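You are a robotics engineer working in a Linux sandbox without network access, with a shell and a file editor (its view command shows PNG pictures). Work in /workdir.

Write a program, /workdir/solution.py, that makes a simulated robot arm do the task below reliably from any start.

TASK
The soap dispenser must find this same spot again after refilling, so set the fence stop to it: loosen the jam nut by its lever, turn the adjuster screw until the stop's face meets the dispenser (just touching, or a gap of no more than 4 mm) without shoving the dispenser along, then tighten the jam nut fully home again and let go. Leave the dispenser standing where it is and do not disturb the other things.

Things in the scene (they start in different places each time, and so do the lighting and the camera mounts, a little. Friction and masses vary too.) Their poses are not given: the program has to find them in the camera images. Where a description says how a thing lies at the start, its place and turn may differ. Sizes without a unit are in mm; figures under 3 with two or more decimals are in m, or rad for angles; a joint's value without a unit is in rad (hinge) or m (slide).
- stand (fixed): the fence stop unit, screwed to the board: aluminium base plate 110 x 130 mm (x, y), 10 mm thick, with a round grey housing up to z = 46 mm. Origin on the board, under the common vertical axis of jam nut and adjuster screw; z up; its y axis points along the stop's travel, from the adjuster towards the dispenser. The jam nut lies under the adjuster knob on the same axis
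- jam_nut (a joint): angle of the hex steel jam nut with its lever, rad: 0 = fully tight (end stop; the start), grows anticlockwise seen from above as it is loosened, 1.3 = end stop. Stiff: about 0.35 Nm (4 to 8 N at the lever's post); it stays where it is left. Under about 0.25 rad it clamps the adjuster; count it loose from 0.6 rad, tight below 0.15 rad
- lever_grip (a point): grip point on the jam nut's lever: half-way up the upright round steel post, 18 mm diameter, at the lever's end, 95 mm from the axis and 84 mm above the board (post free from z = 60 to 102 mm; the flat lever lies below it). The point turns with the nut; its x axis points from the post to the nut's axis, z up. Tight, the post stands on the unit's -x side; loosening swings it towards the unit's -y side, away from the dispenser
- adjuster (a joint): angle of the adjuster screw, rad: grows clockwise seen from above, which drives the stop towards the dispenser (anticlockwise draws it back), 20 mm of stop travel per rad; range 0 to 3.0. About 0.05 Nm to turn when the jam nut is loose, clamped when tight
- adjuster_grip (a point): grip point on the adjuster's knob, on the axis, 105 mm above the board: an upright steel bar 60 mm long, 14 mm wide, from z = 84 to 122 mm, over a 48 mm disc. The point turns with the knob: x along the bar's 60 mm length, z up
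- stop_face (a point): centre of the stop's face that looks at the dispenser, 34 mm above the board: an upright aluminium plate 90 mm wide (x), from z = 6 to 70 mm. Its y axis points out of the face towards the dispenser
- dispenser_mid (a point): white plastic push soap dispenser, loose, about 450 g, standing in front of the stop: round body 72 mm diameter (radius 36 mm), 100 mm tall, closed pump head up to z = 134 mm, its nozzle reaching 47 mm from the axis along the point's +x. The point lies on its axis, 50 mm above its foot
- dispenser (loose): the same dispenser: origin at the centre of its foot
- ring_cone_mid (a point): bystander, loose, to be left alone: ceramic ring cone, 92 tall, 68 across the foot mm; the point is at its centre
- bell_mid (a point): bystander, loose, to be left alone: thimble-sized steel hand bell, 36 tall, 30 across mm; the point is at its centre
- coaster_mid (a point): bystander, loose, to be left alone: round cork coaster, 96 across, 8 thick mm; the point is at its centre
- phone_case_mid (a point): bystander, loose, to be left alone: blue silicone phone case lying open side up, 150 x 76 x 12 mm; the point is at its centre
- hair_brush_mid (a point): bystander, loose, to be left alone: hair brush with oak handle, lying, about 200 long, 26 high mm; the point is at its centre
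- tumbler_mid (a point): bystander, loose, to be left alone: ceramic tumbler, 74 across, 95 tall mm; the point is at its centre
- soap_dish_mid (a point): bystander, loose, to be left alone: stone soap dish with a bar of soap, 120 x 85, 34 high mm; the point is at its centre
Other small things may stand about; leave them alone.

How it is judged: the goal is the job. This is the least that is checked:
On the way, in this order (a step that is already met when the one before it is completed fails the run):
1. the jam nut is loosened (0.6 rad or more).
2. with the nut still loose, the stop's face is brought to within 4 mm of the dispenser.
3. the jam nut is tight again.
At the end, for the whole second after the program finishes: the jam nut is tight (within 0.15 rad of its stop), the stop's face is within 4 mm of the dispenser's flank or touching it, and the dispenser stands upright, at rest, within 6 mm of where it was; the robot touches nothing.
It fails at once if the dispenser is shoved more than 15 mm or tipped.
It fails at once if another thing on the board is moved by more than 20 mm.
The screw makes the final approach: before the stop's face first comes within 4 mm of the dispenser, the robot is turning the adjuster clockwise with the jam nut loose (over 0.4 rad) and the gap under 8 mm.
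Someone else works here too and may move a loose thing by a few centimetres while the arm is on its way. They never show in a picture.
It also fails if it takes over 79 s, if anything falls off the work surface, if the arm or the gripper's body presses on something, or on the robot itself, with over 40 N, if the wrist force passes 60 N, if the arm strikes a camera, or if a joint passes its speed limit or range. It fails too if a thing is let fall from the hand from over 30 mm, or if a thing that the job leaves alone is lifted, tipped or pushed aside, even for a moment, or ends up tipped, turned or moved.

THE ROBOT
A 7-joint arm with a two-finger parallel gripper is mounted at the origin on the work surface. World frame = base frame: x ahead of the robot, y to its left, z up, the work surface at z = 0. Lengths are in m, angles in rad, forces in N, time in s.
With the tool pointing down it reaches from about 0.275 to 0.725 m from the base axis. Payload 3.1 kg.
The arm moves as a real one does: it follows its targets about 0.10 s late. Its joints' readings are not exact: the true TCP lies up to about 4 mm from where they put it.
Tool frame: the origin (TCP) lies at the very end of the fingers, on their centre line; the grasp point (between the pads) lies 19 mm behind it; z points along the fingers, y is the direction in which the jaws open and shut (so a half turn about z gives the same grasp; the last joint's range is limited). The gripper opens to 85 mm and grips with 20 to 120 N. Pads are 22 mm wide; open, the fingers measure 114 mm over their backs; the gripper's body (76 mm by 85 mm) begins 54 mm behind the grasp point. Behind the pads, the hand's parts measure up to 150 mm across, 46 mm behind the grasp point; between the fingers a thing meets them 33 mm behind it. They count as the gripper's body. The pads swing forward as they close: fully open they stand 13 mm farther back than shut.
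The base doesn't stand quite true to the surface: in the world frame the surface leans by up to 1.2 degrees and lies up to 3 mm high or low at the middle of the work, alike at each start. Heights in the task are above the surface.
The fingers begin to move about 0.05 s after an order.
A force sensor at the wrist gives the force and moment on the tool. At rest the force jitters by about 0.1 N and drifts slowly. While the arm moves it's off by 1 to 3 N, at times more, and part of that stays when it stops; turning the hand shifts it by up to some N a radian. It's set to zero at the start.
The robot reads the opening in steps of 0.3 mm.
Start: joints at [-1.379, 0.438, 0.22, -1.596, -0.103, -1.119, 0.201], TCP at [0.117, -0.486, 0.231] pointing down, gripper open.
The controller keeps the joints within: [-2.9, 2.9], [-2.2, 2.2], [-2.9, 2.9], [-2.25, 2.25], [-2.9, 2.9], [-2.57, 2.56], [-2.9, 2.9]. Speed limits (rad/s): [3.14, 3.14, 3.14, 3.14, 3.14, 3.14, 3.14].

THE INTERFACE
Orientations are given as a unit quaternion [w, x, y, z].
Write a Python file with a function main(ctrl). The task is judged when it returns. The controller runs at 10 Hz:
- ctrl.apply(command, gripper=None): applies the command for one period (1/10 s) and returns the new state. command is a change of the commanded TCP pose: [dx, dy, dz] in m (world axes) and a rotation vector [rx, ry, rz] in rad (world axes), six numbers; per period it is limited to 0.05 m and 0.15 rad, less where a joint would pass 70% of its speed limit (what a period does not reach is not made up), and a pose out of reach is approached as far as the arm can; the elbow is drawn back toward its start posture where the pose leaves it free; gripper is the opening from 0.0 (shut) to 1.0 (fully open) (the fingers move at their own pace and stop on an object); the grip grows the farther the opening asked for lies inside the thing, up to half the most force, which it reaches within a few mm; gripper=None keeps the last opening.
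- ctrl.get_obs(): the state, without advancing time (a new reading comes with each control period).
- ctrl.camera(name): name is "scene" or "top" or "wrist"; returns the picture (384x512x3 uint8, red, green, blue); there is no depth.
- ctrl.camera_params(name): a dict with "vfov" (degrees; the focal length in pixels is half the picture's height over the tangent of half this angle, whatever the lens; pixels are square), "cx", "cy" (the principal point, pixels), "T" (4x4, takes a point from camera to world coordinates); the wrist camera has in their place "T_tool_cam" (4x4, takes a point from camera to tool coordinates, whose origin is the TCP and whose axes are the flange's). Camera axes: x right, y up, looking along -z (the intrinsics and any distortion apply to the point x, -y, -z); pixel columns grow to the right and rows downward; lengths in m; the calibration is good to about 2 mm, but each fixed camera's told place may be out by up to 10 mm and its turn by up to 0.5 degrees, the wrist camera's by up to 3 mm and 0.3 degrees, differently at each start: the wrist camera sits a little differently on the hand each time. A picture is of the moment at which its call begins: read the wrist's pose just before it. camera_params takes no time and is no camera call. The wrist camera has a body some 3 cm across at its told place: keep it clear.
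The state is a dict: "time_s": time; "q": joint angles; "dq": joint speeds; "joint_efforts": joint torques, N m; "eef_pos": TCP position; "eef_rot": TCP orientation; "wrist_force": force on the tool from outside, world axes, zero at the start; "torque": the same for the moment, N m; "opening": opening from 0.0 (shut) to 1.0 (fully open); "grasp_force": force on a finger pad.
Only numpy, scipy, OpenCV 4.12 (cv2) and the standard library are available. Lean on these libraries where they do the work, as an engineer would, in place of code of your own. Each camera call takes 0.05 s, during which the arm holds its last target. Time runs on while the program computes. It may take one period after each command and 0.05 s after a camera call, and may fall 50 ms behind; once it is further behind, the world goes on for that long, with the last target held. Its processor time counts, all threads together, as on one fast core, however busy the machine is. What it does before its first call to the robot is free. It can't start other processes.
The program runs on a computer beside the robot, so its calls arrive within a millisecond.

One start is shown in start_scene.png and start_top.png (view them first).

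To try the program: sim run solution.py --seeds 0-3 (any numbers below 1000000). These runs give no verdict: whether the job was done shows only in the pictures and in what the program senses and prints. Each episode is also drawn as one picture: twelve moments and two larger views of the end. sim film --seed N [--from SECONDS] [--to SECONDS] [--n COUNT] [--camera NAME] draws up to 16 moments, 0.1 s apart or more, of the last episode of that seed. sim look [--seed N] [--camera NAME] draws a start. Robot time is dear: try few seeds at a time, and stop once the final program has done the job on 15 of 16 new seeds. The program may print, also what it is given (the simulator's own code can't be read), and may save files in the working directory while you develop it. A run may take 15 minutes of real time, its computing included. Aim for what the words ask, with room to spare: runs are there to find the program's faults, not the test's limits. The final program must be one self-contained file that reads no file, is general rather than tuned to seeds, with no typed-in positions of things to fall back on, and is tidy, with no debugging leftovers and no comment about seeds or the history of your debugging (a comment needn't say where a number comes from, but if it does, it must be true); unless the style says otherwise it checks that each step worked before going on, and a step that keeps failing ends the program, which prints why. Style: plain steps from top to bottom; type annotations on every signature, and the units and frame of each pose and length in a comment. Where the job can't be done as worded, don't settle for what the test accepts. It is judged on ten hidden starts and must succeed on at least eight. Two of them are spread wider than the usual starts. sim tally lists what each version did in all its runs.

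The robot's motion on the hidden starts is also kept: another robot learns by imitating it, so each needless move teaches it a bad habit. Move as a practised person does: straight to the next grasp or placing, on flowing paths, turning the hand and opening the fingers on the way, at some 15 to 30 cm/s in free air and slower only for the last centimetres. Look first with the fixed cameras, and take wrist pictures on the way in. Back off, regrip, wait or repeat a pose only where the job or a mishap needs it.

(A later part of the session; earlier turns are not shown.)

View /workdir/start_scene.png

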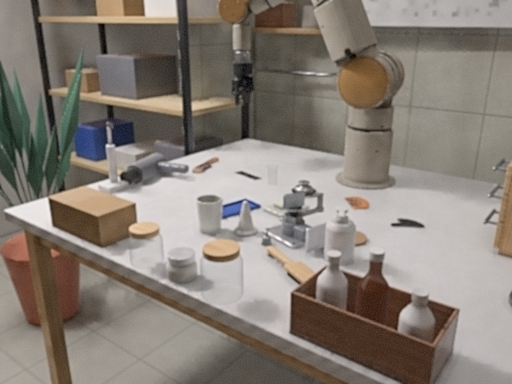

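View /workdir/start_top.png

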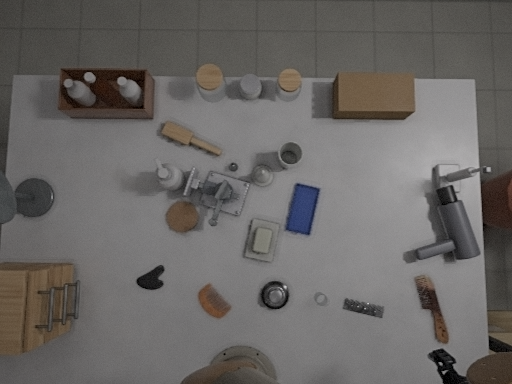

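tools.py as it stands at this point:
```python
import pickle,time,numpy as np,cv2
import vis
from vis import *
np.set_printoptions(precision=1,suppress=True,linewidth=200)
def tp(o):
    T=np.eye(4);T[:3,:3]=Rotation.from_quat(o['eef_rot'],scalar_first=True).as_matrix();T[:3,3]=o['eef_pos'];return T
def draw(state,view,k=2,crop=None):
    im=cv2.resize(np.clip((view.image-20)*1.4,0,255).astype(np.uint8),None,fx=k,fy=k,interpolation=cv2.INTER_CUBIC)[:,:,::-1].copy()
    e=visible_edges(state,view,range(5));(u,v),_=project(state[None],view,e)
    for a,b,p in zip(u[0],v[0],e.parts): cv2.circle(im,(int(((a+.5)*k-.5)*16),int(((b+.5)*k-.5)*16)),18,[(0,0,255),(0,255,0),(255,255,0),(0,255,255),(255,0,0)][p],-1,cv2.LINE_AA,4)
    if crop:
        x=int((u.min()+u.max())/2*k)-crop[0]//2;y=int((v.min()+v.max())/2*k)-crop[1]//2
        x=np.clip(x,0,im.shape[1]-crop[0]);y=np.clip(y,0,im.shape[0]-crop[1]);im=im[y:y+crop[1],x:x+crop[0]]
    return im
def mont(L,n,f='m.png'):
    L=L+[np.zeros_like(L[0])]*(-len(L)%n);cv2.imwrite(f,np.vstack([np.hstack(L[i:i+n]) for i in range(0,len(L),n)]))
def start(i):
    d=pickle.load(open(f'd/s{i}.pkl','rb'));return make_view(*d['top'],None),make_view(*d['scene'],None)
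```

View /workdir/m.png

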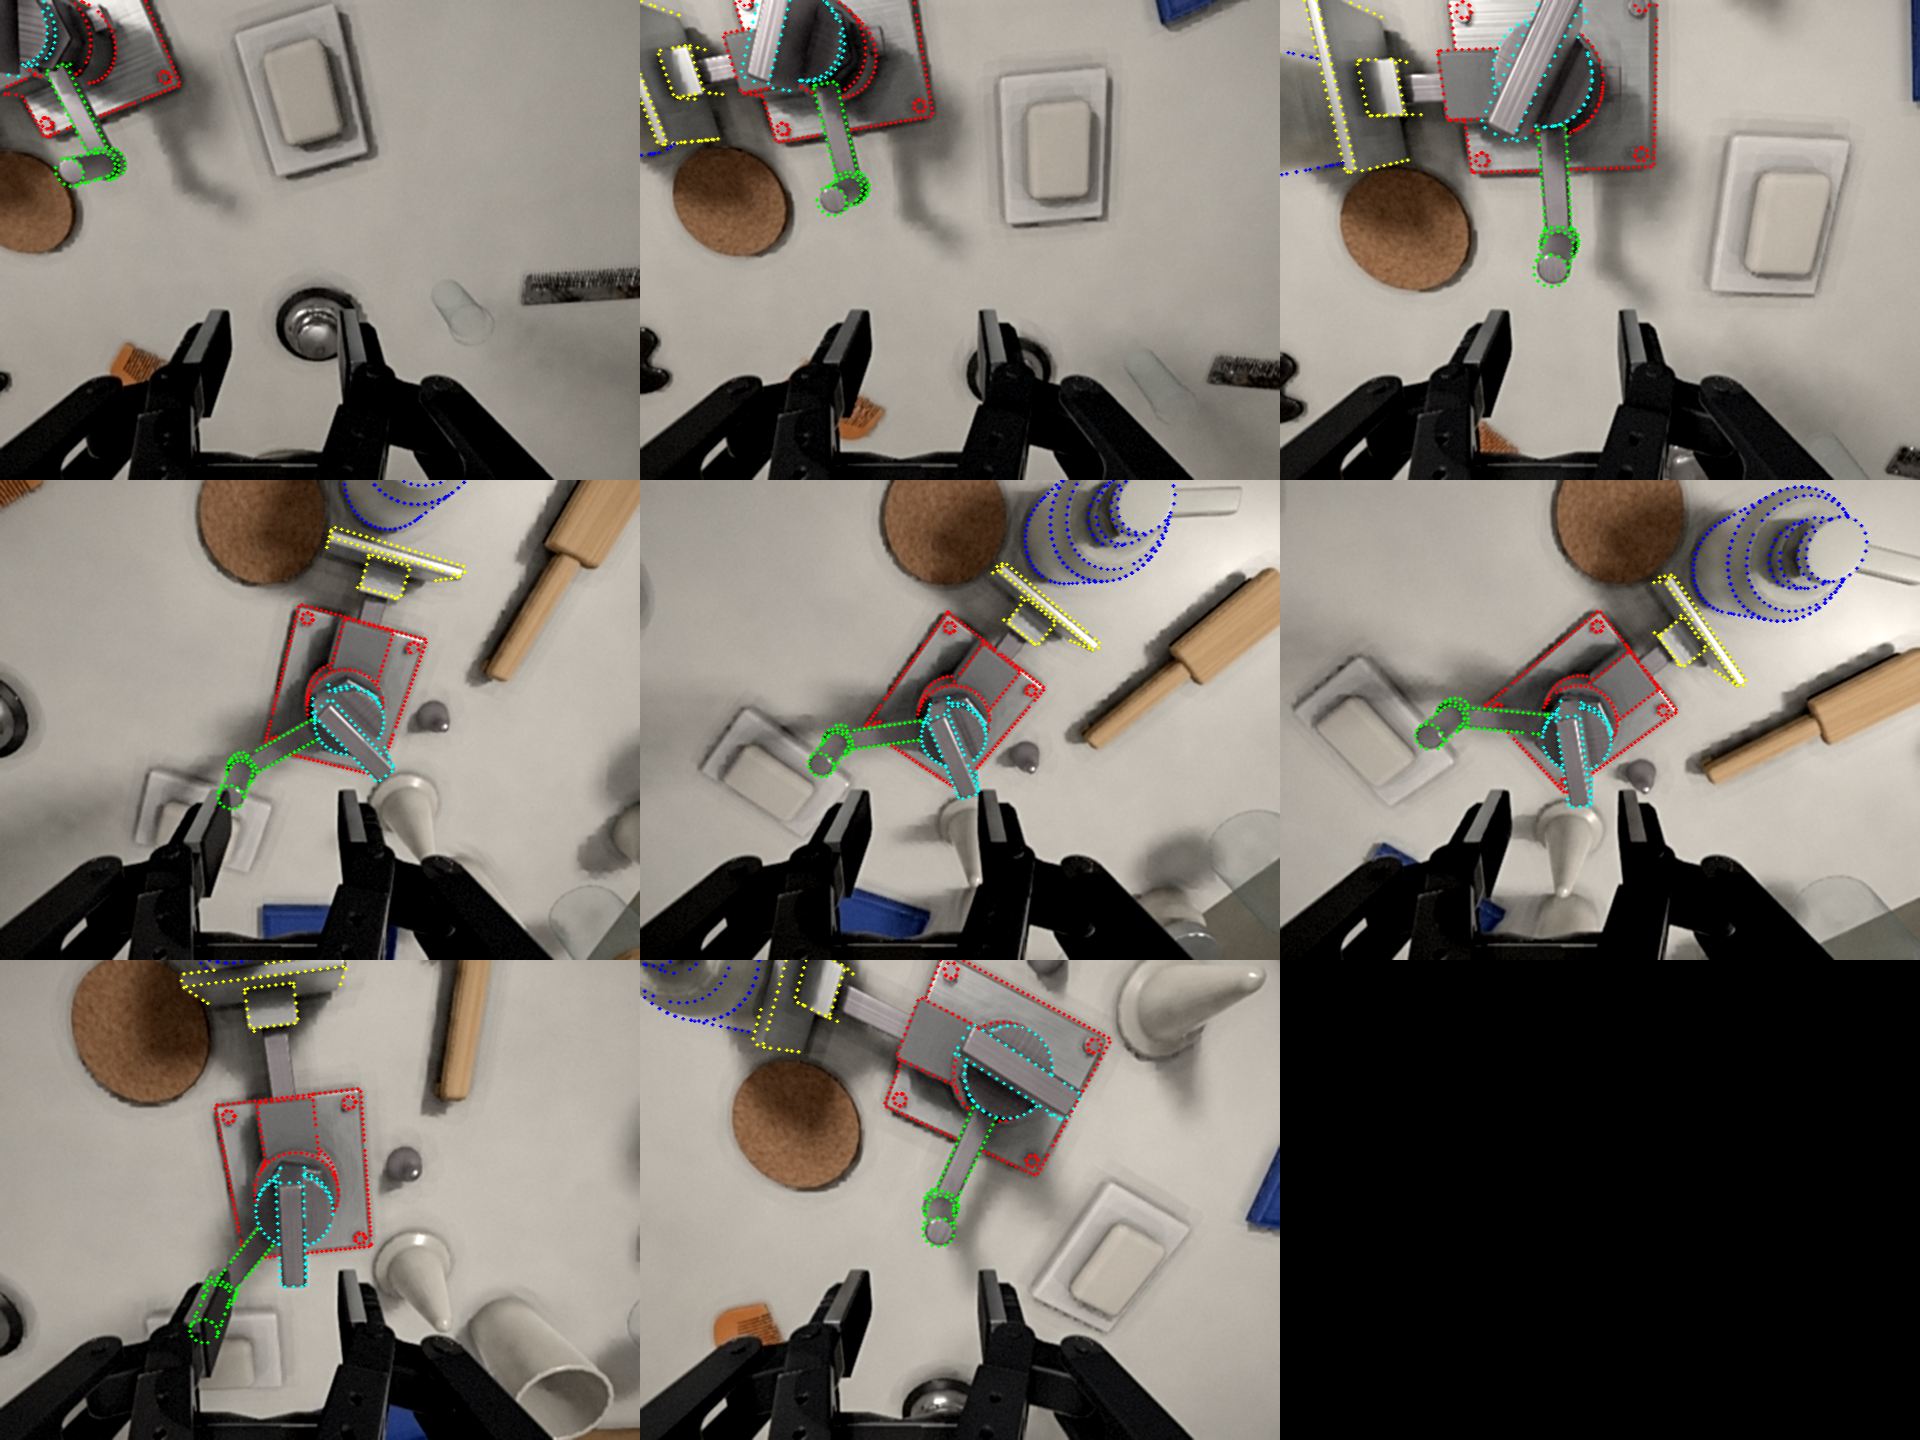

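```bash
cd /workdir; cat > t3.py <<'E'
from tools import *
import copy
V=pickle.load(open('d/V3.pkl','rb'));ref=np.delete(V[-1][0],8);ref[SCREW]*=-1;ref[[SOAP_X,SOAP_Y]]=-.0095,.1735;print(ref*1e3)
def one(v,nut,screw):
    s=Scene(ref.copy())
    for i in list(range(6))+list(range(10,16)): s.reset(i,ref[i],1e-5)
    for i in range(10,16): s.reset(i,ref[i],.01 if i<13 else .02)
    s.reset(NUT,nut,.05);s.reset(SCREW,screw,.1);C=s.covariance.copy()
    for k in range(3): s.covariance=C.copy();s.refine(v,range(5))
    print(s.state[6:10]*1e3,(s.state[MOUNT]+s.state[SHOT]-ref[MOUNT])*1e3,'gap %.1f'%(s.gap()*1e3),[round(s.support(v,[p]),2) for p in range(5)]);return s
for o,im,p in pickle.load(open('d/w3.pkl','rb')): one(make_view(im,p,tp(o)),0,.54)
log,pics,fits=pickle.load(open('d/a3.pkl','rb'));print();L=[]
for i,st in fits[2:]:
    n,o,im,p=pics[i];v=make_view(im,p,tp(o));s=one(v,st[NUT],.54 if i<7 else st[SCREW])
    if i in(1,3,6,7):L.append(draw(s.state,v,3)[:700,[0,0,0,0,0,0,550,300][i]:][:,:950])
mont(L,2)
E
python3 t3.py
```

View /workdir/m.png

```text
[562.7  16.7  -0.6 -15.2   2.5  67.8  -9.7 541.3  -9.5 173.5  -1.4  -1.7  -2.2   3.4  -3.3   2.2   0.8   0.2  -0.   -1.7   1.6   0.7]
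[-15.1 572.8  -9.8 173.3] [-0.7  1.6  2.2 -5.9 -1.4  0.6] gap 20.8 [0.48, 0.71, 0.43, 0.72, 0.54]
[-20.9 576.8  -9.2 173.1] [-1.2 -0.2  1.3 -0.5 -4.   6.1] gap 20.6 [0.53, 0.75, 0.51, 0.72, 0.56]
[-17.2 585.4 -10.7 174.2] [ 2.9  3.3 -2.6 -8.5  9.1  4.2] gap 21.5 [0.62, 0.51, 0.61, 0.82, 0.52]
[-11.6 590.9  -9.8 176.7] [-1.6 -0.3  2.3  1.5 -9.3  0.1] gap 23.9 [0.59, 0.69, 0.53, 0.74, 0.39]
[ 18.2 551.6  -9.9 173.4] [ 0.1 -0.4 -2.3  2.3  1.2  1.1] gap 21.4 [0.56, 0.44, 0.72, 0.76, 0.46]
[ -2.  523.9 -10.2 172.1] [ 0.8  0.2 -0.2  4.2  3.  -0.7] gap 20.7 [0.62, 0.56, 0.55, 0.85, 0.36]
[  0.3 545.3 -10.5 172.9] [ 2.2  2.2 -0.8 -5.4  4.7 -4.7] gap 21.0 [0.57, 0.51, 0.6, 0.73, 0.66]
[ 11.6 539.5 -10.6 173.1] [ 1.4  1.2 -1.7 -3.3  3.5 -7.5] gap 21.3 [0.52, 0.49, 0.49, 0.78, 0.59]
[ 12.1 588.2 -10.4 174.4] [ 2.3 -0.5 -4.2 -0.8  7.6  2.2] gap 21.7 [0.51, 0.57, 0.52, 0.76, 0.54]

[-13.6 445.   -9.5 173.5] [  3.5  -6.9  -7.7  18.   25.5 -18. ] gap 23.6 [0.64, 0.56, 0.57, 0.0, 0.0]
[ -0.7 635.1 -11.9 184.2] [ 1.4 -0.8 -1.5  4.1  9.4 -5.3] gap 30.5 [0.62, 0.6, 0.38, 0.74, 0.08]
[ -9.  585.3 -10.4 175.5] [ -3.6  -3.    2.5  10.  -16.   -6.2] gap 22.8 [0.59, 0.66, 0.53, 0.75, 0.28]
[777.  557.7 -10.6 173.1] [ 2.6  1.4 -0.6 -2.2  7.2 -3.2] gap 20.9 [0.59, 0.55, 0.62, 0.83, 0.72]
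[772.6 562.6 -10.8 173.5] [ 2.6  0.6 -1.3 -0.5  6.3 -2.2] gap 21.2 [0.58, 0.53, 0.59, 0.73, 0.63]
[779.5 558.  -10.7 173.2] [ 2.4  1.3 -1.5 -2.3  5.1 -4.3] gap 21.1 [0.56, 0.53, 0.55, 0.76, 0.66]
[ 780.8 1674.4   -9.   174. ] [ 0.6  1.7 -0.5 -2.2  2.4  1.1] gap -0.5 [0.58, 0.37, 0.59, 0.73, 0.0]
[   4.4 1634.3   -9.6  174.7] [ 2.4 -0.2 -1.1  5.2 12.8 -0.8] gap 1.1 [0.56, 0.6, 0.61, 0.46, 0.55]
```

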